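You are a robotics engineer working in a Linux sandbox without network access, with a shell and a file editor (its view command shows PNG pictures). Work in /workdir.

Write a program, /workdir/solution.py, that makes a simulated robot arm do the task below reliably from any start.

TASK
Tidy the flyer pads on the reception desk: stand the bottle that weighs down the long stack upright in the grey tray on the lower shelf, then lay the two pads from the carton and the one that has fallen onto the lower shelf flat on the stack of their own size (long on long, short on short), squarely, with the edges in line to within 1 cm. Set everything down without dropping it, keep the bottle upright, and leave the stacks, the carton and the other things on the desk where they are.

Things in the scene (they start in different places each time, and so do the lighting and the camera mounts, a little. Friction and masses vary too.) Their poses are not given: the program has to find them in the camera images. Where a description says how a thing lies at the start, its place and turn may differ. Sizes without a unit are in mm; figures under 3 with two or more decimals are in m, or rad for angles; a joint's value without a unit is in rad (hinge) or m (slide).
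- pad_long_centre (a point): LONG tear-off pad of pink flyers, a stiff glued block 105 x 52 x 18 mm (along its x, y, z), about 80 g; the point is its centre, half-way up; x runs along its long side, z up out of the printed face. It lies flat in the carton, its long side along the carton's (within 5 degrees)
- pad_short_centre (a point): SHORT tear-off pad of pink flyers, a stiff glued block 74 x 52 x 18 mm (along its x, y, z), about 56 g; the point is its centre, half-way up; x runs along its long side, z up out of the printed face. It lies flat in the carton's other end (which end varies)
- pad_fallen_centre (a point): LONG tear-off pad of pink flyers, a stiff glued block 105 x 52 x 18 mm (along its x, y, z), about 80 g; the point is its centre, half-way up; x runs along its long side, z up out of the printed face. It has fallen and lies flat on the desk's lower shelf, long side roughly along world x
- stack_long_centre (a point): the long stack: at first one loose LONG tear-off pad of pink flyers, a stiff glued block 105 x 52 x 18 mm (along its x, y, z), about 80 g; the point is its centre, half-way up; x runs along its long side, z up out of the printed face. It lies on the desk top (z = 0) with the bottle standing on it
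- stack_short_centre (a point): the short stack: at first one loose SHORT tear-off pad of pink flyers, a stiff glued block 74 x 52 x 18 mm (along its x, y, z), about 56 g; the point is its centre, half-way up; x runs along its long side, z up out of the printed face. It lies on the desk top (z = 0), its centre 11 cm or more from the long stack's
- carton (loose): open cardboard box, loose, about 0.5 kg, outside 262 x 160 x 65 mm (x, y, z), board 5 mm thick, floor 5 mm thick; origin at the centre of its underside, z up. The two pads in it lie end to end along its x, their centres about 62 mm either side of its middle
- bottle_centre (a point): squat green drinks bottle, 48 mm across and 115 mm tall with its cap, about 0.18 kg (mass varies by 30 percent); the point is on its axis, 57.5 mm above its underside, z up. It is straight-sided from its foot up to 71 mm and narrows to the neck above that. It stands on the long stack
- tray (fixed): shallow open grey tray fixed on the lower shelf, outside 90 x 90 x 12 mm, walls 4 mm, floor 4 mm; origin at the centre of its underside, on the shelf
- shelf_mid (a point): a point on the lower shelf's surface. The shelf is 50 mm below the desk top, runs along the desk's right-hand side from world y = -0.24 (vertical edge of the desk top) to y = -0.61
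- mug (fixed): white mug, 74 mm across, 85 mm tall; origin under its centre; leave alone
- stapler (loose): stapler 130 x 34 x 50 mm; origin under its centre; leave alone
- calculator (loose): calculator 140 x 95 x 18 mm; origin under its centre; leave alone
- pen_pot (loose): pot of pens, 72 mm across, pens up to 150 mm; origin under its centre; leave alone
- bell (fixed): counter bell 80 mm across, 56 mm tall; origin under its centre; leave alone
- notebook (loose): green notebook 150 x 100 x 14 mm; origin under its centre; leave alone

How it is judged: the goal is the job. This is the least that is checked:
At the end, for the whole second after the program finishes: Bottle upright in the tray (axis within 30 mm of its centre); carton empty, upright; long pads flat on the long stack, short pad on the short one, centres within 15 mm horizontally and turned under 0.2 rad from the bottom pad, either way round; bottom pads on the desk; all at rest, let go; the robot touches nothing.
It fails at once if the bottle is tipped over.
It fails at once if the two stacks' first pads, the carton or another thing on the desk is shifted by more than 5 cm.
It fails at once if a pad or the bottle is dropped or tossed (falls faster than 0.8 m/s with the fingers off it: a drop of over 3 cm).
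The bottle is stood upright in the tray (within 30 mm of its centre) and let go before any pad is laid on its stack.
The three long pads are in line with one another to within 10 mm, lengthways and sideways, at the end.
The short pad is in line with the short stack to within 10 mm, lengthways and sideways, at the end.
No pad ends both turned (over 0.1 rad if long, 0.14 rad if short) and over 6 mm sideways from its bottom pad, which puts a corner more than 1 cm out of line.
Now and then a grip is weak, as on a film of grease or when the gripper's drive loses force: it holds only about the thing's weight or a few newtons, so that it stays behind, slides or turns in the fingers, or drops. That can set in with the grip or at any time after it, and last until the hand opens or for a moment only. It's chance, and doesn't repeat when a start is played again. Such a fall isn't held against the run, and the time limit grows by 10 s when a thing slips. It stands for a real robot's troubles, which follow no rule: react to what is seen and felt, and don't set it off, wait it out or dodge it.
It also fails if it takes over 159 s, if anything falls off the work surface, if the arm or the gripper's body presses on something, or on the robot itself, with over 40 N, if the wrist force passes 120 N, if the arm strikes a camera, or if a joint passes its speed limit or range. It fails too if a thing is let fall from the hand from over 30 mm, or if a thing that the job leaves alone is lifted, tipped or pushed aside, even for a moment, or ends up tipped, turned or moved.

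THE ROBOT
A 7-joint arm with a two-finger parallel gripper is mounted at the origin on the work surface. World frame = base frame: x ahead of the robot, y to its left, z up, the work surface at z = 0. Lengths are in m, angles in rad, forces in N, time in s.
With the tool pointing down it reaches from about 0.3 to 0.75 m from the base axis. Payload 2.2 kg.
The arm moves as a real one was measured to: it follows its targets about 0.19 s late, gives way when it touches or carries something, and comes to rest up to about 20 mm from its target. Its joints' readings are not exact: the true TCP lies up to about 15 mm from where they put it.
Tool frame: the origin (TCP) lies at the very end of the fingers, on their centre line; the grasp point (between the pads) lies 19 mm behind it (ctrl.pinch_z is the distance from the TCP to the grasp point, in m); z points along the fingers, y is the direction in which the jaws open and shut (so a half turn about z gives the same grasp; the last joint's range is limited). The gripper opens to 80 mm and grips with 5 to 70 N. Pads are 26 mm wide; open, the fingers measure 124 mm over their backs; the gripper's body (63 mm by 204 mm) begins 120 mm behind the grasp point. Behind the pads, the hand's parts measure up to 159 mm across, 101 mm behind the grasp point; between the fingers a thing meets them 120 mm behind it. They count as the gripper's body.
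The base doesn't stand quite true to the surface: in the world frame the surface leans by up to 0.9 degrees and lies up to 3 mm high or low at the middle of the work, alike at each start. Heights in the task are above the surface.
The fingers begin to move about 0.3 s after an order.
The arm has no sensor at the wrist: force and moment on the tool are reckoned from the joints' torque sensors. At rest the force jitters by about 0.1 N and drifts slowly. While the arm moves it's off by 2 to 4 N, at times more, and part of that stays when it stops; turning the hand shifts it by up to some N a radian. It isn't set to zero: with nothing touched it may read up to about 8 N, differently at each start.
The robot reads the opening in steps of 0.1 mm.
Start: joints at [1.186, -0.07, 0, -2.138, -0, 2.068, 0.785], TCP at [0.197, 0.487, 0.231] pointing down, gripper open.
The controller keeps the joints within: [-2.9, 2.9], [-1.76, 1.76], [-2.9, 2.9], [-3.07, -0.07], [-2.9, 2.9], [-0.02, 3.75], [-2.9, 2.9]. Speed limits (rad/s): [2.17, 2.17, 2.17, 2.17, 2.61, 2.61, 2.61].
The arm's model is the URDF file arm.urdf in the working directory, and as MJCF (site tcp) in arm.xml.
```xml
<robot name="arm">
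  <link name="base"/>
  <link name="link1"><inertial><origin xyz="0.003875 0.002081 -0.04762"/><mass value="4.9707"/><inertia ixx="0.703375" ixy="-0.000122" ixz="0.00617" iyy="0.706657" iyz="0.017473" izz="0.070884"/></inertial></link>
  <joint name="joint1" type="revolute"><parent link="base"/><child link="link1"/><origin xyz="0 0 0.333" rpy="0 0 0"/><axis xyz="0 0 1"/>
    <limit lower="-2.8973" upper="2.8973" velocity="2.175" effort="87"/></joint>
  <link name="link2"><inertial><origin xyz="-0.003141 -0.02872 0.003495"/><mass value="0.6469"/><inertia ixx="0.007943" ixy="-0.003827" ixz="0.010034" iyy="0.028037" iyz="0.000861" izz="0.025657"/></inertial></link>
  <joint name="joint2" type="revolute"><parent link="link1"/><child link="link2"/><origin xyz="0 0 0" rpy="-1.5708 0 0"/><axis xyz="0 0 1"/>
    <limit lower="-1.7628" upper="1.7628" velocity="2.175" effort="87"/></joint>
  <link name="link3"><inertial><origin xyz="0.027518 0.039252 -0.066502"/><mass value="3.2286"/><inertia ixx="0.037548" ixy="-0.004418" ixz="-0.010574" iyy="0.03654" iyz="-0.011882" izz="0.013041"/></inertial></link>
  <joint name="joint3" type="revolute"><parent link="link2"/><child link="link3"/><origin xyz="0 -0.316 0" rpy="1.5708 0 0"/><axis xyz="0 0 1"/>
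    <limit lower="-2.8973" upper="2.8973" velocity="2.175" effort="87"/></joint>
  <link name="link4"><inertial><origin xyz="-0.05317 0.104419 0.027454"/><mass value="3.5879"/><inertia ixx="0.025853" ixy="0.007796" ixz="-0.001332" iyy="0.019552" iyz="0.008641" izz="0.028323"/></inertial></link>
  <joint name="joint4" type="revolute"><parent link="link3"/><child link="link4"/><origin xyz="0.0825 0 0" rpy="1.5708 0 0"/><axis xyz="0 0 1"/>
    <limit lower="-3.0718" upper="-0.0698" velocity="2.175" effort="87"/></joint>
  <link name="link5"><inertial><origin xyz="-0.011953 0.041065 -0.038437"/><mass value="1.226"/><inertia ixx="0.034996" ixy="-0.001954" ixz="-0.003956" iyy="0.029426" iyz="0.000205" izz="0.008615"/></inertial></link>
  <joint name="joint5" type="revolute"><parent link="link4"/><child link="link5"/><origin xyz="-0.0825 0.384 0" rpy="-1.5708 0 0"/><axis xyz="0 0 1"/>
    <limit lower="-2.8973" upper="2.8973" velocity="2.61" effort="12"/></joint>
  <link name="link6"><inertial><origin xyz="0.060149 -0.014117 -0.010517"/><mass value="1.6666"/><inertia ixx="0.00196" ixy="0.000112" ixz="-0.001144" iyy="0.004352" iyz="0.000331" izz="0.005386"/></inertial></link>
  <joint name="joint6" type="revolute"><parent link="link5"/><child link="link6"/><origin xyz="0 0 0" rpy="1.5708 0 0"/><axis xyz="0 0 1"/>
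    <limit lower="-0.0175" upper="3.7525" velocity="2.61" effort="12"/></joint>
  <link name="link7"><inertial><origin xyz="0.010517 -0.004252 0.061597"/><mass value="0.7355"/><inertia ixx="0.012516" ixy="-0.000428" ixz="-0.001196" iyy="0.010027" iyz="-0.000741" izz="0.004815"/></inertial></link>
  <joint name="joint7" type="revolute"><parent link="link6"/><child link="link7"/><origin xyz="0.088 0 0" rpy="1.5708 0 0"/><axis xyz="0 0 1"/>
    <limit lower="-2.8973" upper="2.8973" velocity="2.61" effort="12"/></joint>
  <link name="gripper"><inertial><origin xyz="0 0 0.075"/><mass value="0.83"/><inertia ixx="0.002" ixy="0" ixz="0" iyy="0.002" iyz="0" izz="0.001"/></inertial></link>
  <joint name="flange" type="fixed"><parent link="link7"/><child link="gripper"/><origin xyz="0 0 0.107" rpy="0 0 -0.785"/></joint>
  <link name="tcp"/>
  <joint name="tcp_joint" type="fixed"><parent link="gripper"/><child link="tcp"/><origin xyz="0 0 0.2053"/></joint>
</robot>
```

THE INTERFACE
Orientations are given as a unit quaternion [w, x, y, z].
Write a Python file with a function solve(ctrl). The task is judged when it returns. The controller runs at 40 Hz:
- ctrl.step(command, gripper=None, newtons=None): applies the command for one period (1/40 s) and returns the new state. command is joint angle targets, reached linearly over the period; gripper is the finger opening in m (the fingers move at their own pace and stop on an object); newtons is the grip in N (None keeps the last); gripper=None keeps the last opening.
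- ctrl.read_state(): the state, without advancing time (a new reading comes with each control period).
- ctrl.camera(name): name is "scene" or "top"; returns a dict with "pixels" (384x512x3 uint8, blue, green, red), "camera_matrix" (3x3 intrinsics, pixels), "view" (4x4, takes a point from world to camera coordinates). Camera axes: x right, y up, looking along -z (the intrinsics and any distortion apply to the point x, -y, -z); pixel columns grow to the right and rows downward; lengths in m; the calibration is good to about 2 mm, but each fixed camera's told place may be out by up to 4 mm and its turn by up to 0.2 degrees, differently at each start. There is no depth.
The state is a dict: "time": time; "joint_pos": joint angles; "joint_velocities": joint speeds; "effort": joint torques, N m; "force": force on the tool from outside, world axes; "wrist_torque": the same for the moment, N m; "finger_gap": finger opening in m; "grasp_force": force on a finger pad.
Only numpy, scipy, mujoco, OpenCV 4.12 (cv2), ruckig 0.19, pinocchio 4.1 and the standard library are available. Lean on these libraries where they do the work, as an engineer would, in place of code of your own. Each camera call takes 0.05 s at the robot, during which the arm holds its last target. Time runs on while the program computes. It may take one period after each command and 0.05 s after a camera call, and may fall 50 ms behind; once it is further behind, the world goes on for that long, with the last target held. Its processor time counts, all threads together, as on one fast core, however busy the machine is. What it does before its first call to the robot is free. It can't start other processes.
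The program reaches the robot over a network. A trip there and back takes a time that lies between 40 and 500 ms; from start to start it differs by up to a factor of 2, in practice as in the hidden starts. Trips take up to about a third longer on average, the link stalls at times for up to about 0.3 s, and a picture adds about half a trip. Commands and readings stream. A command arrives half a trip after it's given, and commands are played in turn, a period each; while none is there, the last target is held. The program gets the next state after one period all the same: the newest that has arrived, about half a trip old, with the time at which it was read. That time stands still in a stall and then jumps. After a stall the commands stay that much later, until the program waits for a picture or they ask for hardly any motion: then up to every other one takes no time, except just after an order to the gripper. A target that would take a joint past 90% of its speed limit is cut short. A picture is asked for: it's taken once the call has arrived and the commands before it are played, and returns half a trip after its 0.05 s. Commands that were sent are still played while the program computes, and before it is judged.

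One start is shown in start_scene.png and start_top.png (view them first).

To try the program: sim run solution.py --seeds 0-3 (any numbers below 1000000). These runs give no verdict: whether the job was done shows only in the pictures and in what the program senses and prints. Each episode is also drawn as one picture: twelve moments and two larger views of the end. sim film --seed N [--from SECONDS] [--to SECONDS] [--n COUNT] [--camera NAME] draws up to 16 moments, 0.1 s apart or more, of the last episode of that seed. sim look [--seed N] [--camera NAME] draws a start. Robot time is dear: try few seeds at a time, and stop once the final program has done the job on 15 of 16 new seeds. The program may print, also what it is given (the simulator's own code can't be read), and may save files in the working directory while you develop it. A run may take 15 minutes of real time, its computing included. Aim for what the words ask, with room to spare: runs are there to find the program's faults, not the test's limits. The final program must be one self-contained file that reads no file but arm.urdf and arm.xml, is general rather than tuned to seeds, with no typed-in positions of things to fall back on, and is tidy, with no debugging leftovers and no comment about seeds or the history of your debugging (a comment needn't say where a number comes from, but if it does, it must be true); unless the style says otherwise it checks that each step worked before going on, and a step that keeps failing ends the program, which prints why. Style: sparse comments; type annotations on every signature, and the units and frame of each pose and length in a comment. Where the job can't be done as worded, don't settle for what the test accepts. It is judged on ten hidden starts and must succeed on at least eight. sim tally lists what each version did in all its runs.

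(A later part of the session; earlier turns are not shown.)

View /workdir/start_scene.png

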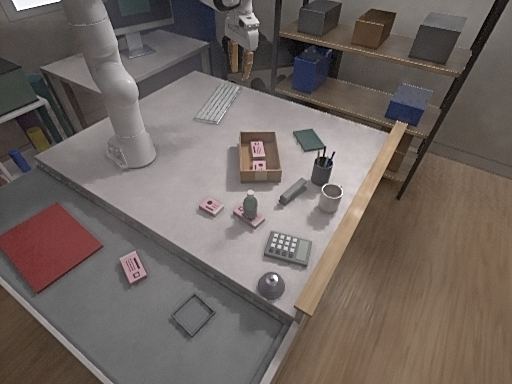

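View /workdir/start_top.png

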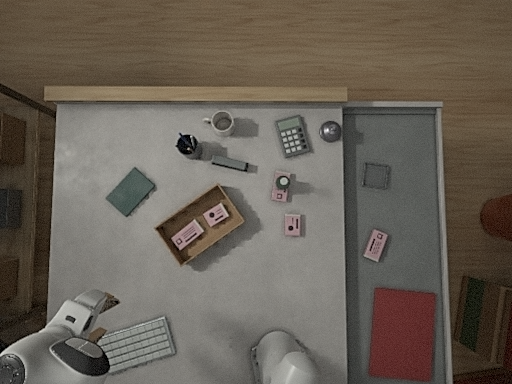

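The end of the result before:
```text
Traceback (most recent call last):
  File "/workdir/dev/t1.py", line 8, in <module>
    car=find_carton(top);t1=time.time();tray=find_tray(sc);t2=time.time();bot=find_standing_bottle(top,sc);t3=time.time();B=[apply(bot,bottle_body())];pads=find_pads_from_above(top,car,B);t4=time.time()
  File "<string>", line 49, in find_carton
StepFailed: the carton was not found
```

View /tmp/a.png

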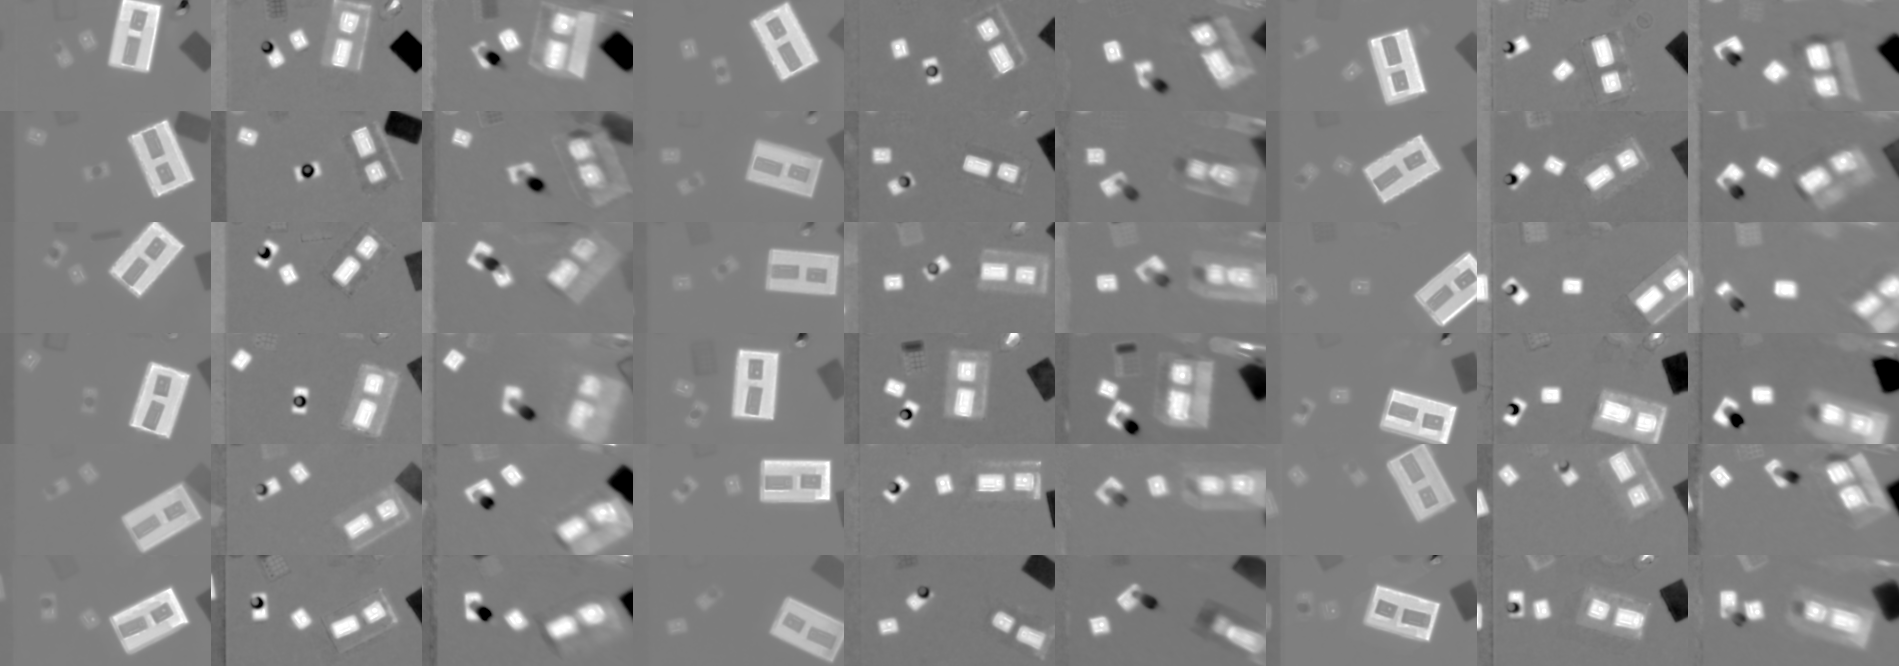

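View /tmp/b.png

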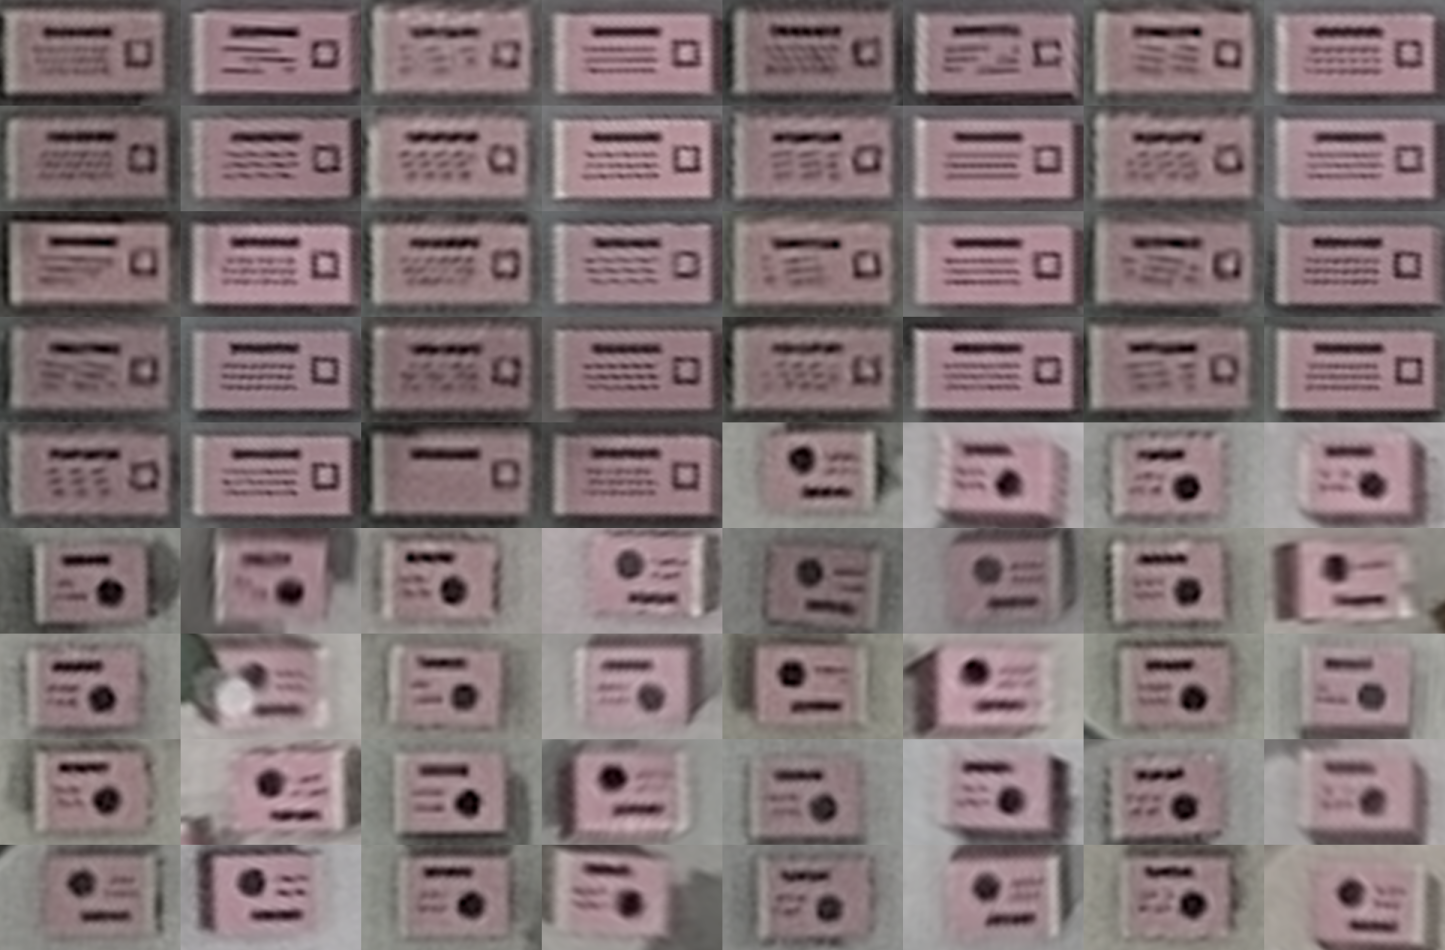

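```bash
cd /workdir; rm -f /tmp/[abc].png; cat > /tmp/t.py <<'E'
exec(open('dev/fing.py').read().split("if __name__")[0]);exec(open('dev/src/d_find.py').read())
for k,s in enumerate(starts()):
    top,sc=pic(s[0][1]),pic(s[1][1])
    o=np.sort(top.rectify(top.orange,AREA,AREA_HALF,.004).ravel())
    print(k+1,round(top.pad_magenta(),3),round(sc.pad_magenta(),3),o[[-600,-1500,-3000,-3500]],[(len(b),top.camera.lift(b,0).mean(0)[:2].round(2)) for b in top.blobs(top.orange>.09,500)])
E
OMP_NUM_THREADS=1 python /tmp/t.py
```

```text
1 0.073 0.141 [0.1586 0.1356 0.0795 0.0543] [(50114, array([ 0.69, -0.01])), (2578, array([0.6 , 0.24]))]
2 0.076 0.197 [0.1527 0.1396 0.0744 0.0499] [(2590, array([0.58, 0.31]))]
3 0.077 0.084 [0.1629 0.1342 0.0572 0.043 ] [(2656, array([0.47, 0.23]))]
4 0.061 0.08 [0.1334 0.123  0.0509 0.0392] [(2499, array([0.55, 0.35]))]
5 0.063 0.116 [0.1049 0.0893 0.0438 0.037 ] [(32733, array([ 0.55, -0.09])), (1691, array([0.51, 0.29]))]
6 0.083 0.204 [0.1316 0.1195 0.0524 0.037 ] [(59274, array([0.76, 0.05])), (2376, array([0.51, 0.25]))]
7 0.083 0.176 [0.1432 0.1305 0.0602 0.0415] [(2436, array([0.6 , 0.29]))]
8 0.07 0.1 [0.1073 0.1023 0.0473 0.0355] [(2198, array([0.54, 0.39]))]
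9 0.084 0.12 [0.1479 0.1133 0.0651 0.0431] [(2719, array([0.47, 0.46]))]
10 0.095 0.193 [0.1567 0.1383 0.0726 0.0464] [(33644, array([ 0.55, -0.17])), (2711, array([0.48, 0.34]))]
11 0.075 0.079 [0.1501 0.137  0.0494 0.0374] [(64676, array([0.79, 0.04])), (2507, array([0.54, 0.19]))]
12 0.086 0.183 [0.165  0.1396 0.0719 0.0506] [(2581, array([0.41, 0.32]))]
13 0.069 0.103 [0.1158 0.1059 0.0532 0.0433] [(57338, array([ 0.75, -0.02])), (2303, array([0.45, 0.35]))]
14 0.191 0.192 [0.1967 0.133  0.0907 0.0655] [(64872, array([ 0.79, -0.04])), (2566, array([0.6 , 0.36]))]
15 0.148 0.22 [0.1237 0.1043 0.084  0.0595] [(2158, array([0.59, 0.32]))]
16 0.079 0.171 [0.1549 0.1251 0.0514 0.0405] [(2501, array([0.48, 0.3 ]))]
17 0.06 0.07 [0.1052 0.0957 0.0496 0.0385] [(1662, array([0.46, 0.38]))]
18 0.075 0.082 [0.1352 0.1137 0.0488 0.0306] [(22560, array([ 0.57, -0.58])), (2304, array([0.51, 0.25]))]
```

```bash
cd /workdir; python - <<'E'
s=open('dev/src/b_vision.py').read()
s=s.replace("(orange < 1.3 * magenta)","(orange < 0.8 * magenta) * (orange < 0.12)")
a=s.index("        count, labels, stats");b=s.index("        return sorted(found")
s=s[:a]+'''        area = block(*np.c_[AREA_MIN, AREA_MAX])
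        inside = 1 - self.clear_of([area])
        count, labels, stats, _ = cv2.connectedComponentsWithStats(mask.astype(np.uint8) * inside)
        found = [np.argwhere(labels == i)[:, ::-1] for i in range(1, count)
                 if stats[i, cv2.CC_STAT_AREA] >= min_area]
'''+s[b:]
s=s.replace("each patch of the mask that lies over the work area","each patch of the mask within the work area")
open('dev/src/b_vision.py','w').write(s)
s=open('dev/src/a_head.py').read()
s=s.replace("np.array([0.20, SHELF_EDGE_Y]), np.array([0.80, 0.62])","np.array([0.24, SHELF_EDGE_Y + 0.03]), np.array([0.80, 0.64])")
open('dev/src/a_head.py','w').write(s)
s=open('dev/src/d_find.py').read()
s=s.replace("PINK, BROWN = 0.04, 0.11","PINK, BROWN = 0.04, 0.085").replace("(top.orange < BROWN + 0.02)","(top.orange < 0.11)")
open('dev/src/d_find.py','w').write(s)
E
OMP_NUM_THREADS=1 python dev/t1.py
```

```text
1 sat 0.9 0.92 t [0.147  0.1241 0.1871 0.4202] tray [ 0.592 -0.362 -0.046]
    0.105 [ 0.4512 -0.3874 -0.032 ] 0.91 0.88 [  7.3 -10.4] [-0.5 -0. ] 0.002 
    0.105 [0.5358 0.2207 0.023 ] 0.91 0.77 [  6.5 -10.9] [-0.1 -0.2] -0.008 [-59.   0.]
    0.074 [0.6553 0.2486 0.023 ] 0.73 0.55 [ 4.1 -7.4] [-1.7  2.8] -0.013 [64.  5.]
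    0.074 [0.5775 0.0518 0.018 ] 0.96 0.96 [ 6.  -9.2] [-0.5  1.1] 0.01 
    0.074 [ 0.5175 -0.0631  0.018 ] 0.59 0.61 [  8.6 -11.5] [ 1.6 -1.2] 0.164 
    base [-0.0035  0.0043 -0.    ] 0.0014 bottle [ 0.5462 -0.0738  0.0079] 0.035
2 sat 0.81 0.86 t [0.194  0.121  0.1365 0.2815] tray [ 0.52  -0.428 -0.046]
    0.105 [ 0.3628 -0.3918 -0.032 ] 0.88 0.89 [ 0.  -0.8] [0.2 0.2] -0.004 
    0.105 [0.5128 0.3211 0.023 ] 0.9 0.78 [-4.2  0.6] [ 0.5 -0.2] -0.005 [62.  6.]
    0.074 [0.6248 0.2693 0.023 ] 0.94 0.83 [-6.1  1.9] [-0.9  0.3] -0.019 [-61.  -0.]
    0.074 [ 0.5418 -0.075   0.018 ] 0.96 0.94 [-3.1 -0.1] [-0.  -0.3] 0.009 
    base [-0.0052  0.0077 -0.    ] -0.0002 bottle [0.4536 0.052  0.005 ] 0.017
3 sat 0.96 0.96 t [0.0846 0.0728 0.1209 0.2054] tray [ 0.598 -0.334 -0.046]
    0.105 [ 0.4868 -0.3676 -0.032 ] 0.92 0.83 [ 4.9 -5.3] [ 0.5 -0.3] 0.022 
    0.105 [0.5353 0.1987 0.023 ] 0.76 0.79 [ 1.9 -4.8] [ 0.2 -0.2] -0.002 [-63.   0.]
    0.074 [0.4177 0.2315 0.023 ] 0.96 0.91 [ 2.1 -5.5] [-0.1  0. ] 0.036 [59.  2.]
    0.074 [0.4624 0.0457 0.018 ] 0.96 0.94 [ 2.6 -5.6] [-0.2 -0.4] 0.007 
    0.074 [ 0.5554 -0.1349  0.018 ] 0.94 0.95 [ 3.  -3.6] [-0.2  1. ] 0.023 
    base [-0.0037  0.0039 -0.    ] 0.0004 bottle [ 0.5444 -0.1635  0.0116] 0.055
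4 sat 0.74 0.69 t [0.1083 0.0724 0.1108 0.1765] tray [ 0.554 -0.442 -0.046]
    0.105 [ 0.3651 -0.3897 -0.032 ] 0.91 0.93 [ 4.4 -3.8] [ 0.  -0.5] 0.021 
    0.105 [0.6068 0.3084 0.023 ] 0.87 0.73 [-2.3  4.3] [-0.1  0. ] 0.011 [-65.  -2.]
    0.074 [0.4911 0.3528 0.023 ] 0.94 0.84 [-2.2  3.2] [-0.  -0.1] 0.001 [59.  4.]
    0.074 [ 0.6395 -0.1577  0.018 ] 0.96 0.95 [1.4 1.1] [0.2 0.6] 0.025 
    base [-0.0079  0.01    0.    ] -0.0002 bottle [0.4998 0.0785 0.0118] 0.041
5 sat 0.75 0.67 t [0.061  0.0789 0.1143 0.2317] tray [ 0.62  -0.314 -0.046]
    0.105 [0.5195 0.2352 0.023 ] 0.91 0.77 [3.9 1. ] [0.3 0.1] 0.022 [-58.   4.]
    0.105 [ 0.4631 -0.3825 -0.032 ] 0.95 0.91 [4.7 0.1] [ 0.4 -0. ] -0.001 
    0.074 [0.4928 0.3553 0.023 ] 0.76 0.49 [3.3 0.5] [-0.2 -0.6] 0.003 [65. -3.]
    0.074 [ 0.5627 -0.1527  0.018 ] 0.96 0.94 [3.1 0.3] [-0.7 -0. ] 0.025 
    base [-0.0025  0.0029 -0.    ] 0.0001 bottle [ 0.4626 -0.0563  0.0114] 0.053
6 sat 0.93 0.94 t [0.0577 0.069  0.1226 0.2556] tray [ 0.424 -0.356 -0.046]
    0.105 [ 0.5414 -0.4176 -0.032 ] 0.92 0.88 [2.5 0.3] [0.2 0.3] 0.001 
    0.105 [0.4728 0.1844 0.023 ] 0.94 0.7 [ 2.  -3.6] [ 0.3 -0.7] 0.002 [-61.   3.]
    0.074 [0.5424 0.2892 0.023 ] 0.94 0.85 [ 0.7 -2.3] [-0.3  0.4] 0.018 [65. -3.]
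    0.074 [0.5207 0.0134 0.018 ] 0.95 0.93 [ 1.4 -1.8] [-0.2 -0. ] 0.036 
    base [-0.     0.005 -0.   ] 0.0003 bottle [ 0.4688 -0.153   0.0121] 0.025
7 sat 0.93 0.82 t [0.0641 0.0766 0.1368 0.279 ] tray [ 0.524 -0.416 -0.046]
    0.105 [ 0.3454 -0.3716 -0.032 ] 0.91 0.91 [ 2.6 -1.3] [ 0.1 -0.2] -0.001 
    0.105 [0.5416 0.237  0.023 ] 0.91 0.62 [ 2.4 -0.2] [ 0.3 -0.1] 0.007 [-60.   3.]
    0.074 [0.6325 0.3156 0.023 ] 0.91 0.57 [1.8 1.9] [-0.2  1.8] -0.004 [60.  2.]
    0.074 [0.5274 0.011  0.018 ] 0.96 0.8 [2.2 0.2] [0.  0.7] 0.007 
    0.105 [ 0.6174 -0.0651  0.018 ] 0.69 0.75 [ 1.7 -1. ] [-0.4 -0.4] 0.061 
    base [-0.0019  0.0019 -0.    ] 0.0001 bottle [ 0.6111 -0.0845 -0.0073] 0.019
8 sat 0.85 0.79 t [0.0664 0.0816 0.136  0.2329] tray [ 0.626 -0.302 -0.046]
    0.105 [ 0.4106 -0.3516 -0.032 ] 0.93 0.91 [ 6.9 -1.2] [ 0.3 -0.2] 0.002 
    0.105 [0.5411 0.3018 0.023 ] 0.78 0.75 [2.8 3.7] [-0.   1.1] 0.029 [-63.   1.]
    0.074 [0.5273 0.4248 0.023 ] 0.92 0.83 [2.3 2.7] [ 0.  -0.7] -0.004 [61.  4.]
    0.074 [ 0.5    -0.0972  0.018 ] 0.96 0.96 [4.8 0.1] [-0.2 -0. ] -0.008 
    base [-0.0067  0.0041  0.    ] 0.0001 bottle [0.5514 0.0534 0.0116] 0.035
9 sat 1.0 0.98 t [0.1138 0.0766 0.1299 0.2185] tray [ 0.472 -0.414 -0.046]
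    0.105 [0.4363 0.3867 0.023 ] 0.91 0.78 [-5.6 -0.4] [ 0.9 -0.6] 0.018 [-62.  -5.]
    0.105 [ 0.4753 -0.3014 -0.032 ] 0.86 0.89 [-4.  -1.9] [-1.4  1.4] 0.01 
    0.074 [0.509 0.488 0.023] 0.87 0.74 [-8.4  3. ] [-0.6  0.8] 0.016 [63.  4.]
    0.074 [0.4855 0.0844 0.018 ] 0.95 0.94 [-5.8 -1.4] [-0.9  0.2] 0.002 
    0.074 [ 0.4554 -0.1214  0.018 ] 0.64 0.64 [  1.3 -12.4] [ 4.6 -9.3] -0.013 
    base [-0.0085  0.0151  0.    ] 0.0003 bottle [ 0.4645 -0.1534  0.0135] 0.058
10 sat 0.98 0.86 t [0.1655 0.0778 0.1108 0.315 ] tray [ 0.516 -0.314 -0.046]
    0.105 [0.4131 0.3093 0.023 ] 0.92 0.41 [  9.3 -11.2] [-0.7 -0.6] 0.061 [-61.   2.]
    0.105 [ 0.3504 -0.4052 -0.032 ] 0.93 0.87 [10.9 -4.1] [ 0.3 -0.2] -0.002 
    0.074 [0.5296 0.3437 0.023 ] 0.96 0.63 [ 8.  -9.6] [-0.  -0.2] -0.047 [60. -2.]
    0.074 [ 0.6295 -0.1797  0.018 ] 0.97 0.95 [ 6.4 -2.7] [-0.2  0.4] 0.04 
    0.074 [0.4918 0.0674 0.018 ] 0.72 0.49 [ 17.3 -12. ] [ 8.9 -5.3] 0.053 
    base [ 0.0016  0.0111 -0.    ] 0.0009 bottle [0.4728 0.0547 0.0057] 0.023
11 sat 0.94 0.92 t [0.0524 0.0777 0.1213 0.3107] tray [ 0.522 -0.392 -0.046]
    0.105 [ 0.3393 -0.3872 -0.032 ] 0.9 0.92 [ 5.5 -4.7] [ 0.5 -0.7] 0.004 
    0.105 [0.4702 0.1782 0.023 ] 0.89 0.76 [ 4.3 -5.4] [ 1.3 -0.7] 0.014 [-59.   0.]
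    0.074 [0.5928 0.1866 0.023 ] 0.96 0.86 [ 1.5 -4.5] [-0.7 -0.3] -0.012 [63. -2.]
    0.074 [ 0.5224 -0.0991  0.018 ] 0.97 0.96 [ 3.2 -3.9] [-0.2 -0. ] 0.009 
    0.074 [ 0.4262 -0.041   0.018 ] 0.81 0.63 [3.1 6.2] [-0.7 10.6] 0.116 
    base [-0.0032  0.0038 -0.    ] 0.0002 bottle [ 0.4167 -0.0494  0.0078] 0.025
12 sat 1.02 0.96 t [0.0888 0.0755 0.1228 0.2763] tray [ 0.506 -0.324 -0.046]
    0.105 [ 0.4774 -0.4321 -0.032 ] 0.91 0.91 [ 7.3 -7.2] [ 0.4 -0.2] 0.02 
    0.074 [0.3861 0.3616 0.023 ] 0.95 0.88 [  7.4 -11.4] [ 0.3 -0.2] 0.003 [66.  5.]
    0.074 [0.4932 0.0001 0.018 ] 0.96 0.94 [ 5.8 -8.2] [-0.6  0.2] 0.027 
    0.074 [ 0.4096 -0.1606  0.018 ] 0.74 0.3 [10.6  0.3] [3.4 8.5] -0.39 
    base [-0.0013  0.0047  0.    ] 0.0009 bottle [ 0.4361 -0.1547 -0.0183] 0.03
13 sat 0.84 0.88 t [0.1453 0.1108 0.1852 0.394 ] tray [ 0.466 -0.322 -0.046]
    0.105 [0.4112 0.2812 0.023 ] 0.91 0.74 [ 0.7 -6.5] [ 0.4 -0.8] 0.011 [-62.   5.]
    0.105 [ 0.545  -0.4524 -0.032 ] 0.92 0.92 [-1.1 -2.6] [-0.1 -0.5] 0.008 
    0.074 [0.4742 0.392  0.023 ] 0.9 0.77 [-0.7 -5. ] [-0.2  0.4] 0.019 [66.  6.]
    0.074 [0.6217 0.0557 0.018 ] 0.96 0.96 [-2.8 -2.6] [-0.8 -0.4] 0.02 
    0.074 [ 0.5643 -0.0682  0.018 ] 0.91 0.94 [-0.8 -0.7] [0.5 1.8] -0.017 
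    base [0.0006 0.0139 0.    ] -0.0001 bottle [ 0.5511 -0.0943  0.0105] 0.041
14 sat 0.87 0.77 t [0.0956 0.1139 0.1929 0.3882] tray [ 0.612 -0.364 -0.046]
    0.105 [ 0.4188 -0.4142 -0.032 ] 0.9 0.88 [ 3.9 -2.4] [-0.6  0.8] -0.008 
    0.105 [0.584  0.2774 0.023 ] 0.88 0.79 [0.4 2. ] [-0.6  1.2] -0.021 [-61.   5.]
    0.074 [0.5889 0.4035 0.023 ] 0.95 0.93 [0.2 2. ] [-0.  -0.2] 0.005 [65. -3.]
    0.074 [0.5745 0.1011 0.018 ] 0.95 0.96 [ 1.7 -1. ] [-0.4  0. ] 0.035 
    0.105 [ 0.5612 -0.0614  0.018 ] 0.72 0.77 [ 9.7 -7.4] [ 6.6 -5. ] -0.118 
    base [-0.011  -0.0121  0.    ] 0.0006 bottle [ 0.5624 -0.0983 -0.0058] 0.056
15 sat 0.82 0.87 t [0.0998 0.1199 0.1997 0.4041] tray [ 0.524 -0.474 -0.046]
    0.105 [0.6406 0.28   0.023 ] 0.92 0.89 [ 2.3 -2.6] [-0.5  0.2] 0.017 [-65.  -1.]
    0.105 [ 0.5032 -0.3084 -0.032 ] 0.92 0.92 [ 3.5 -5. ] [ 0.1 -0.1] -0.002 
    0.074 [0.5282 0.3407 0.023 ] 0.96 0.91 [ 4.  -2.9] [0.9 0.1] 0.009 [63. -0.]
    0.074 [ 0.612  -0.1689  0.018 ] 0.96 0.94 [ 2.7 -4.6] [-0.3 -0.2] 0.013 
    0.105 [0.6244 0.0583 0.018 ] 0.88 0.3 [ 14.5 -13.6] [ 11.7 -10.1] -0.019 
    base [-0.0039  0.0053 -0.    ] 0.0005 bottle [0.6397 0.0424 0.0153] 0.018
16 sat 0.97 0.96 t [0.1122 0.1094 0.1993 0.4176] tray [ 0.492 -0.386 -0.046]
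    0.105 [0.4529 0.2283 0.023 ] 0.9 0.72 [8.  1.8] [ 0.5 -0.2] 0.008 [-62.  -2.]
    0.105 [ 0.6157 -0.3321 -0.032 ] 0.91 0.92 [6.4 4.4] [-0.2  0.4] 0.005 
    0.074 [0.5077 0.3402 0.023 ] 0.91 0.85 [6.6 3. ] [-0.5  0.5] -0.0 [63. -1.]
    0.074 [0.4898 0.0575 0.018 ] 0.97 0.97 [7.7 1.9] [ 0.3 -0.6] 0.013 
    0.074 [ 0.5231 -0.1006  0.018 ] 0.6 0.41 [ 10.6 -17.2] [  3.6 -20.2] 0.114 
    base [-0.0008  0.0079  0.    ] 0.0005 bottle [ 0.5459 -0.1137 -0.0133] 0.065
17 sat 0.75 0.72 t [0.1193 0.1169 0.2009 0.4246] tray [ 0.364 -0.446 -0.046]
    0.105 [ 0.4983 -0.3861 -0.032 ] 0.92 0.93 [ 9.8 -9.1] [-0.2 -0. ] 0.006 
    0.074 [0.4709 0.337  0.023 ] 0.95 0.23 [ 7.9 -8.9] [ 1.4 -2.2] -0.003 [-60.  -1.]
    0.074 [ 0.4559 -0.126   0.018 ] 0.96 0.94 [ 9.5 -9.4] [ 0.5 -0.7] 0.018 
    0.105 [0.5718 0.005  0.018 ] 0.86 0.66 [ 7.4 -6.7] [-0.1  0.6] 0.033 
    base [-0.0088  0.008  -0.    ] 0.0011 bottle [ 0.5902  0.0141 -0.0047] 0.037
18 sat 0.93 0.91 t [0.124  0.1199 0.1533 0.3883] tray [ 0.552 -0.448 -0.046]
    0.105 [ 0.4927 -0.327  -0.032 ] 0.77 0.85 [ 6.3 -3.5] [0.3 0.2] 0.005 
    0.105 [0.4848 0.2938 0.023 ] 0.63 0.65 [ 6.6 -3.1] [0.6 0.2] 0.019 [62.  2.]
    0.074 [0.5228 0.1778 0.023 ] 0.97 0.96 [ 5.5 -3.3] [-0.4  0.2] -0.014 [-60.  -1.]
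    0.074 [ 0.5275 -0.0408  0.018 ] 0.96 0.98 [ 6.3 -4. ] [ 0.4 -0.3] 0.012 
    0.074 [ 0.5635 -0.1345  0.018 ] 0.74 0.62 [ 4.9 -4.1] [-0.9 -0.3] -0.038 
    base [-0.0032  0.0012  0.    ] 0.0007 bottle [ 0.5294 -0.1476  0.0126] 0.055
```

View /tmp/a.png

View /tmp/b.png

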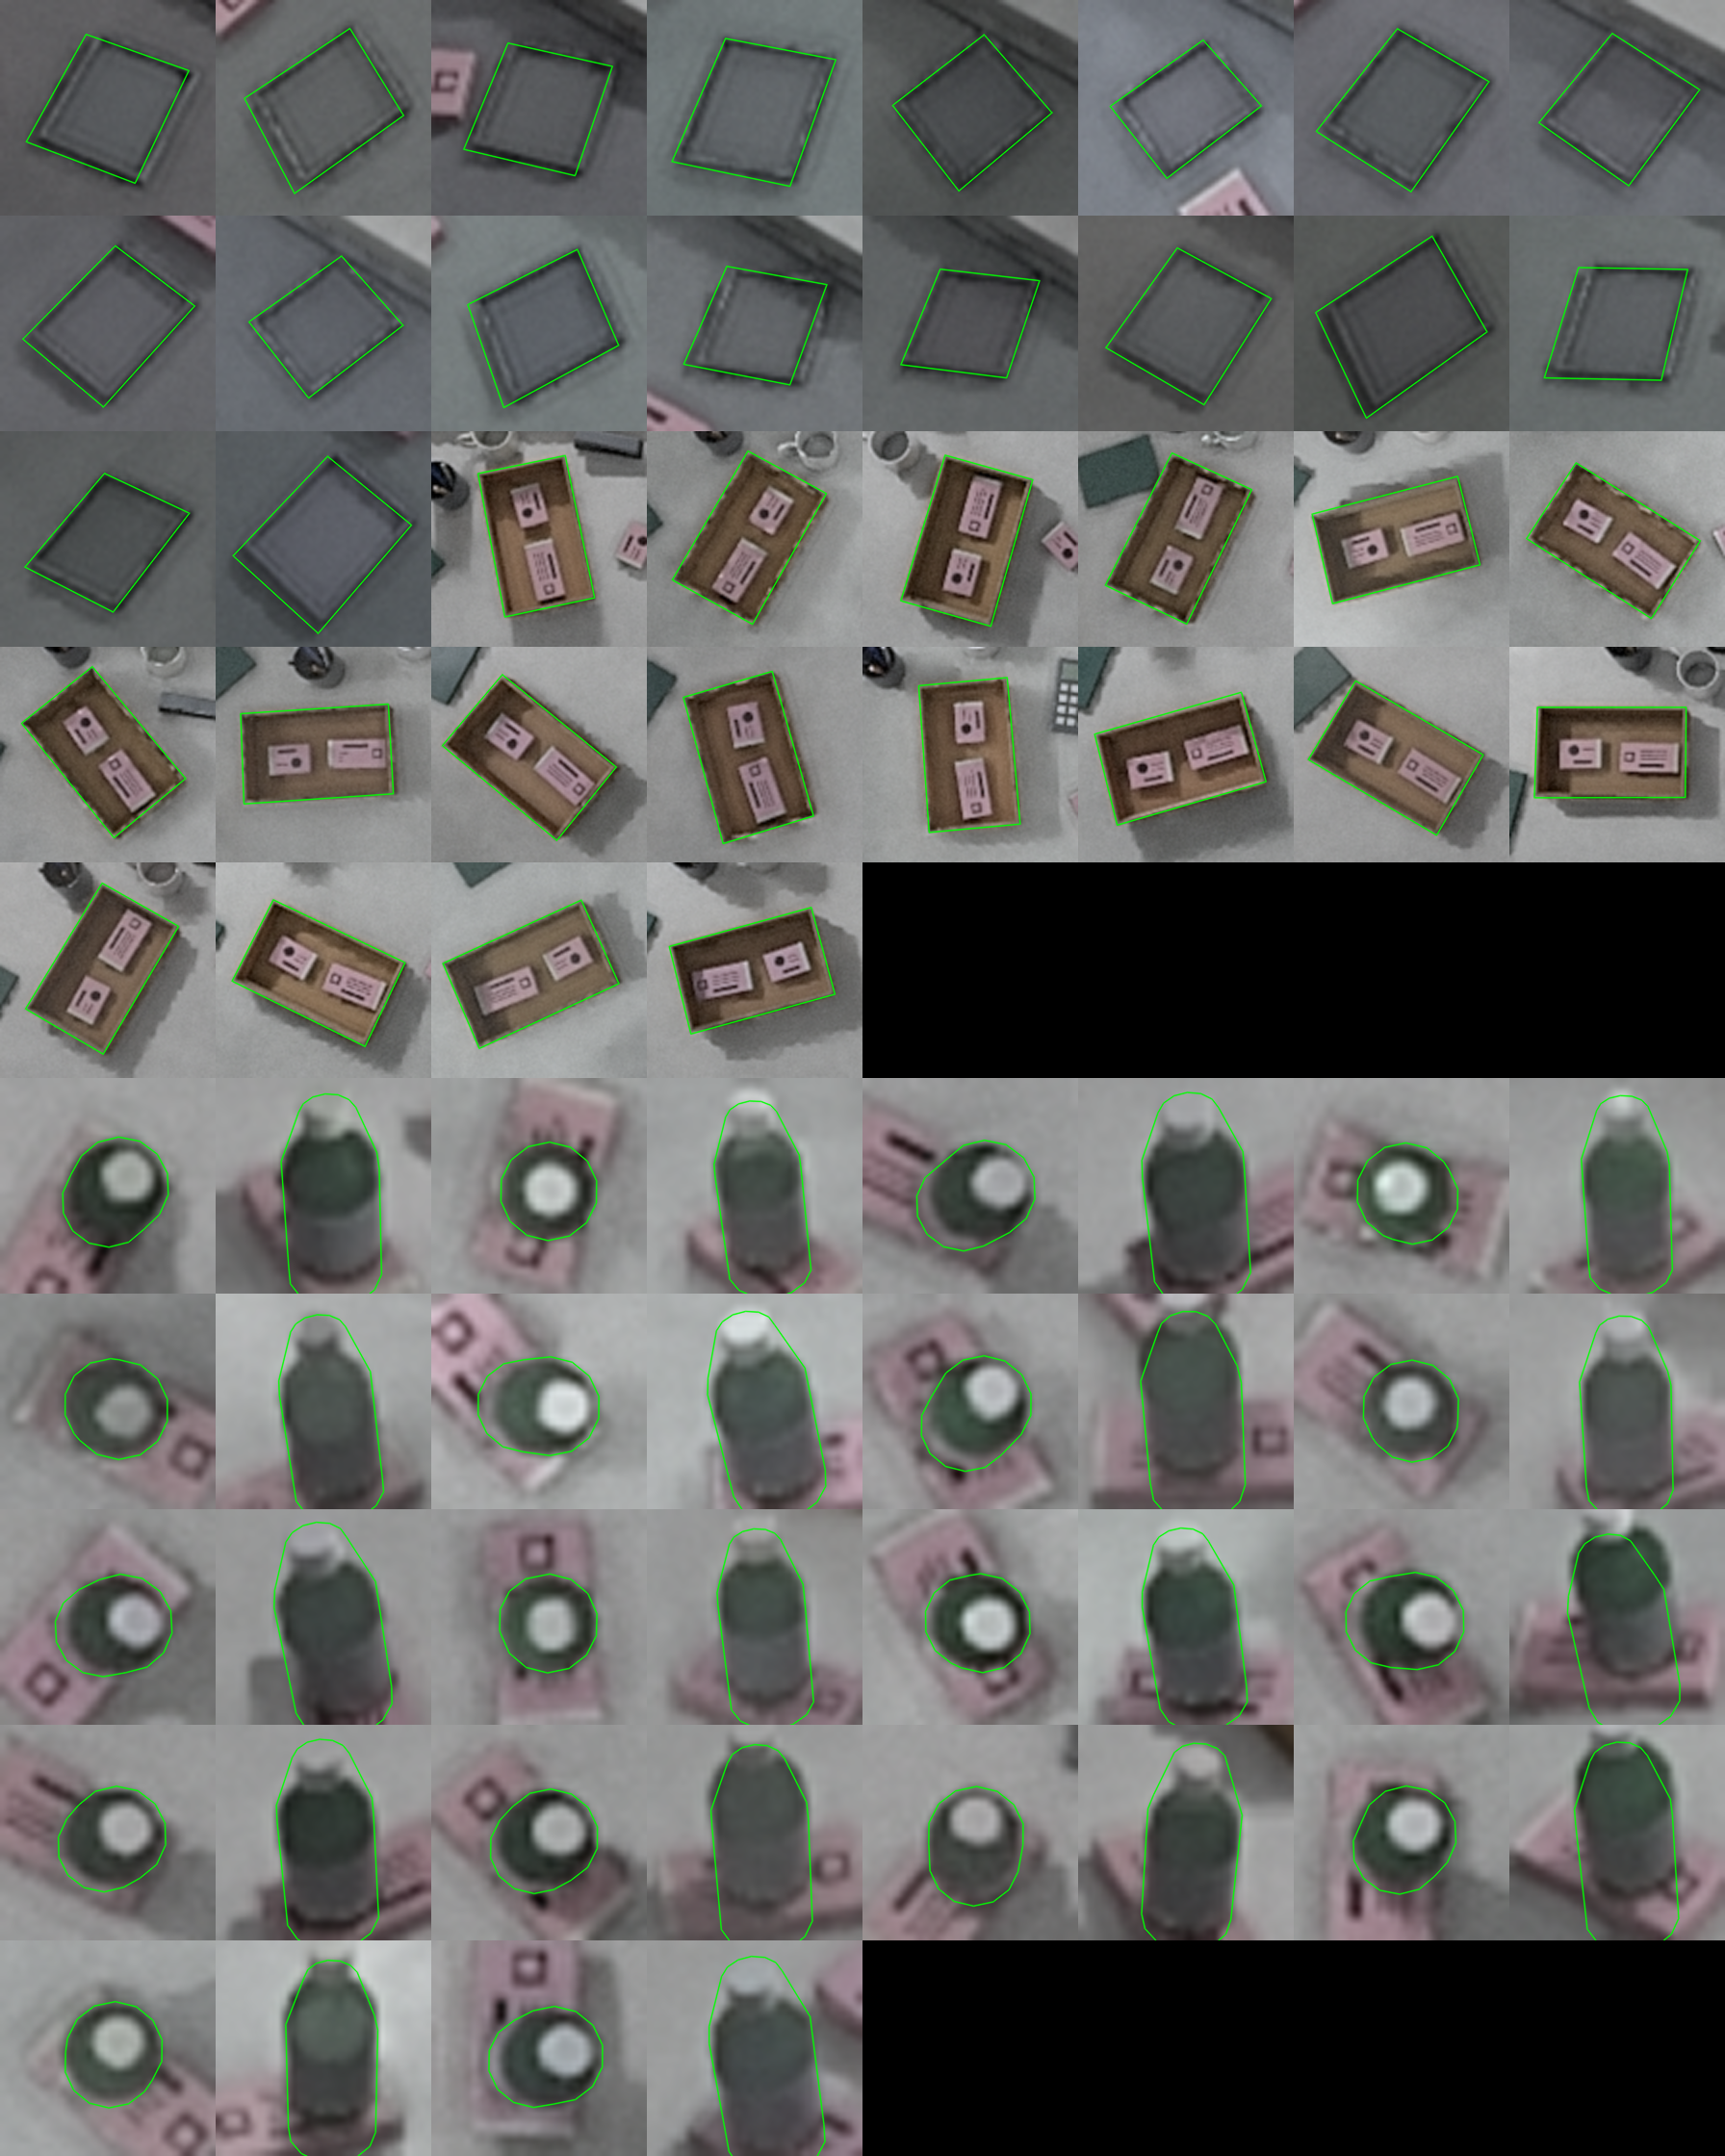

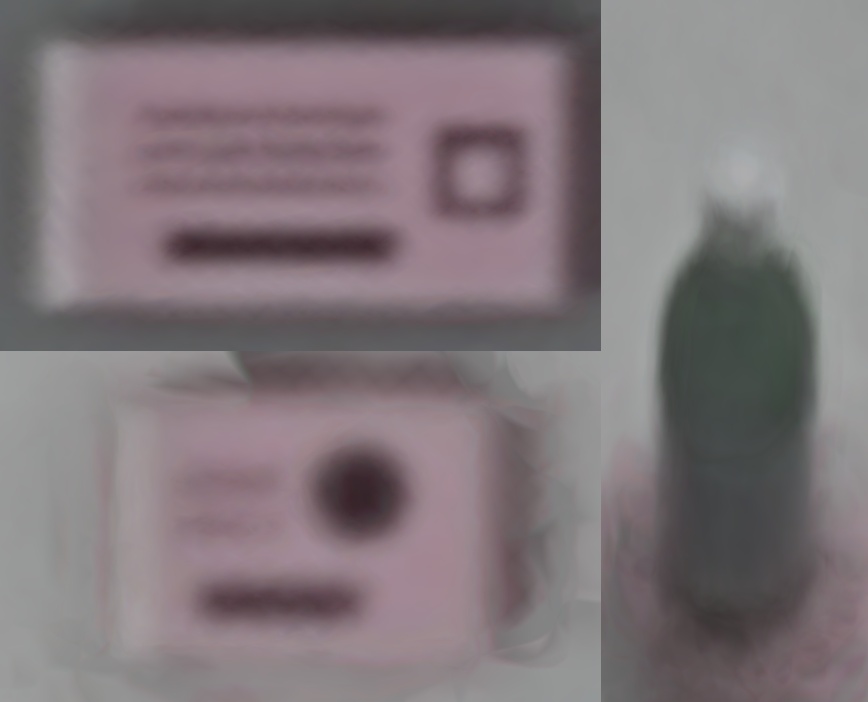

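```bash
cd /workdir; cat > dev/t2.py <<'E'
exec(open('dev/fing.py').read().split("if __name__")[0]);exec(open('dev/src/d_find.py').read())
cv2.setNumThreads(1)
DS={LONG:[],SHORT:[]};DB=[]
for k,s in enumerate(starts()):
    top,sc=pic(s[0][1]),pic(s[1][1])
    for p in(top,sc):p.camera.saturation=p.pad_magenta()/PAD_MAGENTA
    top,sc=Picture(s[0][1]['pixels'],top.camera),Picture(s[1][1]['pixels'],sc.camera)
    car=find_carton(top);bot=find_standing_bottle(top,sc);B=[apply(bot,bottle_body())];pads=[p for p in find_pads_from_above(top,car,B) if spacing(p.pose,bot)>.06]
    pairs=[]
    for p in pads:
        cl=sc.clear_of(carton_walls(car,sc.camera.eye)+B)
        sco,ps=match_print(sc,cl,p.length,[p.pose],.018);ps=fit_pad([(sc,cl)],Pad(p.length,ps),ON_PLANE)
        if sco>.6:pairs.append((p.pose,ps))
        if sco>.83 and not in_carton(car,ps.translation):DS[p.length]+=[[top,p.pose],[sc,ps]]
    a,b,base=align_cameras(top.camera,sc.camera,pairs)
    top,sc=Picture(s[0][1]['pixels'],a),Picture(s[1][1]['pixels'],b)
    bot=find_standing_bottle(top,sc);cap=bot.act(np.array([0,0,.115]));xy=a.lift(a.project(cap[None]),.133)[0]
    DB.append([top,sc,flat_pose(xy[0],xy[1],.018)])
def res(p,faces,T):
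    o=Overlay(p,faces(T.actInv(p.camera.eye)),T,np.ones((384,512),np.uint8),[]);A=o.shares(T);r=o.seen-A@np.linalg.solve(A.T@A+.01*np.eye(A.shape[1]),A.T@o.seen)
    return np.mean(np.log(30+np.mean(r**2,1)))
PP={LONG:np.array([36,0,9,5,-27,19,14,3,-33,17,2,-5,-12,6.])*1e-3,SHORT:np.array([12,-6,9,0,-20,11,15,3,-23,-3,0,-9,0,7.])*1e-3}
def pad_print(L):
    v=PP[L];h=.026
    f=[("paper",block(v[0]+np.array([-1,1])*v[3],v[1]+np.array([-1,1])*v[3])),("ink",block(v[0]+np.array([-1,1])*v[2],v[1]+np.array([-1,1])*v[2]))] if L==LONG else [("ink",ring(v[2],0,v[0],v[1]))]
    f+=[("ink",block(v[4:6],(v[6]-v[7],v[6]+v[7])))]+[("text",block(v[8:10],(y-.001,y+.001))) for y in v[10:13 if L==LONG else 12]]
    return f+[("glue",block((-L/2,v[13]-L/2),(-h,h))),("paper",block((-L/2,L/2),(-h,h)))]
def descend(v,cost,d,skip=()):
    for i in range(len(v)):
        if i in skip:continue
        c=[]
        for e in(-d,0,d):v[i]+=e;c.append(cost());v[i]-=e
        cur=c[0]+c[2]-2*c[1];v[i]+=np.clip(-(c[2]-c[0])/2/max(cur,1e-9)*d,-2*d,2*d)
one=np.ones((384,512),np.uint8)
if sys.argv[1]=='p':
 for L in(SHORT,LONG):
  for rep in range(6):
    descend(PP[L],lambda:np.mean([res(p,lambda e:pad_faces(L,e),T) for p,T in DS[L]]),.0008)
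    for d in DS[L]:d[1]=fit_pad([(d[0],one)],Pad(L,d[1]),ON_PLANE)
    dy=[yaw_of(b[1])-yaw_of(a[1]) for a,b in zip(DS[L][::2],DS[L][1::2])]
    print(L,np.round(PP[L]*1000,1),np.mean(dy).round(4),np.std(dy).round(4),np.mean([res(p,lambda e:pad_faces(L,e),T) for p,T in DS[L]]))
else:
 v=np.array([13.5,102,12,97,21,84,71,52,14,10])*1e-3
 def bottle_faces(eye):
    R=.024
    return [("lid",ring(v[0],.115)),("cap",np.r_[ring(v[0],.115),ring(v[0],v[1])]),("shoulder",np.r_[ring(v[2],v[3]),ring(v[4],v[5]),ring(R,v[6])]),("glass",np.r_[ring(R,v[6]),ring(R,v[7])]),("label",np.r_[ring(R,v[6]),ring(R,v[8])]),("foot",np.r_[ring(R,v[6]),ring(R,0)])]
 for rep in range(8):
    for d in DB:d[2]=fit_pose([(d[0],one),(d[1],one)],bottle_faces,d[2],{X:.01,Y:.01})
    descend(v,lambda:np.mean([res(p,bottle_faces,d[2]) for d in DB for p in d[:2]]),.0015,[9])
    print(np.round(v*1000,1),np.mean([res(p,bottle_faces,d[2]) for d in DB for p in d[:2]]))
 F=[fit_pose([(d[0],one),(d[1],one)],bottle_faces,d[2],{X:.01,Y:.01,Z:.01,ROLL:.03,PITCH:.03}) for d in DB]
 print(np.array([[f.translation[2],tilt_of(f)] for f in F]).T)
 cv2.imwrite('/tmp/a.png',grid([np.hstack([draw(p,bottle_faces(0),d[2],18,7,d[2].act(np.array([0,0,.06]))) for p in d[:2]]) for d in DB[:9]],3))
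E
export OMP_NUM_THREADS=1; python dev/t2.py p > /tmp/p.txt 2>&1 & python dev/t2.py b; wait; cat /tmp/p.txt
```

```text
[10.5 99.  10.1 95.1 18.  81.  68.8 55.  11.  10. ] 4.463211236538352
[11.1 99.8  9.1 94.6 17.5 81.2 69.  57.7 11.2 10. ] 4.409108745652917
[ 11.2 100.1   8.8  95.1  16.9  84.2  68.8  57.1  10.6  10. ] 4.408372571464093
[11.2 99.9  7.2 92.9 15.9 84.3 69.2 57.1 10.6 10. ] 4.402828436390033
[ 11.3 100.3   4.2  92.2  15.5  84.5  69.2  57.   10.4  10. ] 4.403085684568295
[ 11.3 100.5   4.2  92.2  15.3  84.7  69.1  57.   10.3  10. ] 4.402838977988186
[ 11.3 100.5   4.2  92.2  15.2  85.   69.1  57.   10.3  10. ] 4.40276021650578
[ 11.3 100.5   4.2  92.2  15.   85.3  69.1  57.   10.3  10. ] 4.402462713916687
[[0.0184 0.0166 0.0186 0.0178 0.0176 0.0173 0.018  0.019  0.0176 0.0191 0.0178 0.0172 0.0173 0.017  0.0168 0.0163 0.0205 0.0168]
 [0.0277 0.01   0.0214 0.0292 0.0174 0.0049 0.0072 0.0095 0.0235 0.0142 0.0096 0.0166 0.0155 0.0184 0.0132 0.0151 0.0172 0.0144]]
0.074 [ 12.1  -6.5   8.8   0.  -19.7  10.7  15.1   2.5 -24.1  -4.6  -0.1  -9.    0.    6. ] 0.0135 0.0117 4.103956477392622
0.074 [ 12.1  -6.7   8.6   0.  -19.4  10.9  15.1   2.4 -24.   -6.2  -0.1  -9.    0.    6.1] 0.0126 0.0117 4.094826981602586
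0.074 [ 12.   -6.8   8.5   0.  -19.3  10.9  15.    2.4 -23.8  -6.4  -0.1  -9.    0.    6.1] 0.012 0.0116 4.093631374142893
0.074 [ 12.   -6.8   8.5   0.  -19.2  10.9  15.    2.4 -23.8  -6.4  -0.1  -9.    0.    6.1] 0.0116 0.0118 4.093029037465396
0.074 [ 12.   -6.9   8.5   0.  -19.2  10.9  15.    2.4 -23.8  -6.4  -0.1  -9.    0.    6.1] 0.0114 0.012 4.0926289330427545
0.074 [ 12.   -6.9   8.5   0.  -19.2  10.9  14.9   2.4 -23.8  -6.4  -0.1  -9.1   0.    6.1] 0.011 0.012 4.092518794020223
0.105 [ 35.9  -0.8   8.5   4.9 -26.5  17.8  14.    2.6 -33.4  15.4   2.   -4.7 -11.7   5.7] 0.0049 0.0076 4.047308645350283
0.105 [ 35.7  -0.8   8.2   5.1 -26.3  17.7  14.    2.4 -33.   15.    2.   -4.6 -11.6   5.4] 0.0052 0.0076 4.038151294304582
0.105 [ 35.7  -0.8   8.1   5.2 -26.2  17.5  14.    2.3 -32.7  14.9   2.1  -4.6 -11.6   5.3] 0.0053 0.0076 4.036444892966704
0.105 [ 35.6  -0.7   8.1   5.2 -26.2  17.4  14.    2.3 -32.8  14.8   2.1  -4.5 -11.6   5.3] 0.0054 0.0075 4.03595892839041
0.105 [ 35.6  -0.7   8.1   5.3 -26.1  17.4  14.    2.2 -32.7  14.8   2.1  -4.5 -11.5   5.2] 0.0055 0.0075 4.035504702698159
0.105 [ 35.6  -0.7   8.1   5.3 -26.1  17.3  14.1   2.2 -32.7  14.8   2.1  -4.5 -11.5   5.2] 0.0055 0.0074 4.035136480436885
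```

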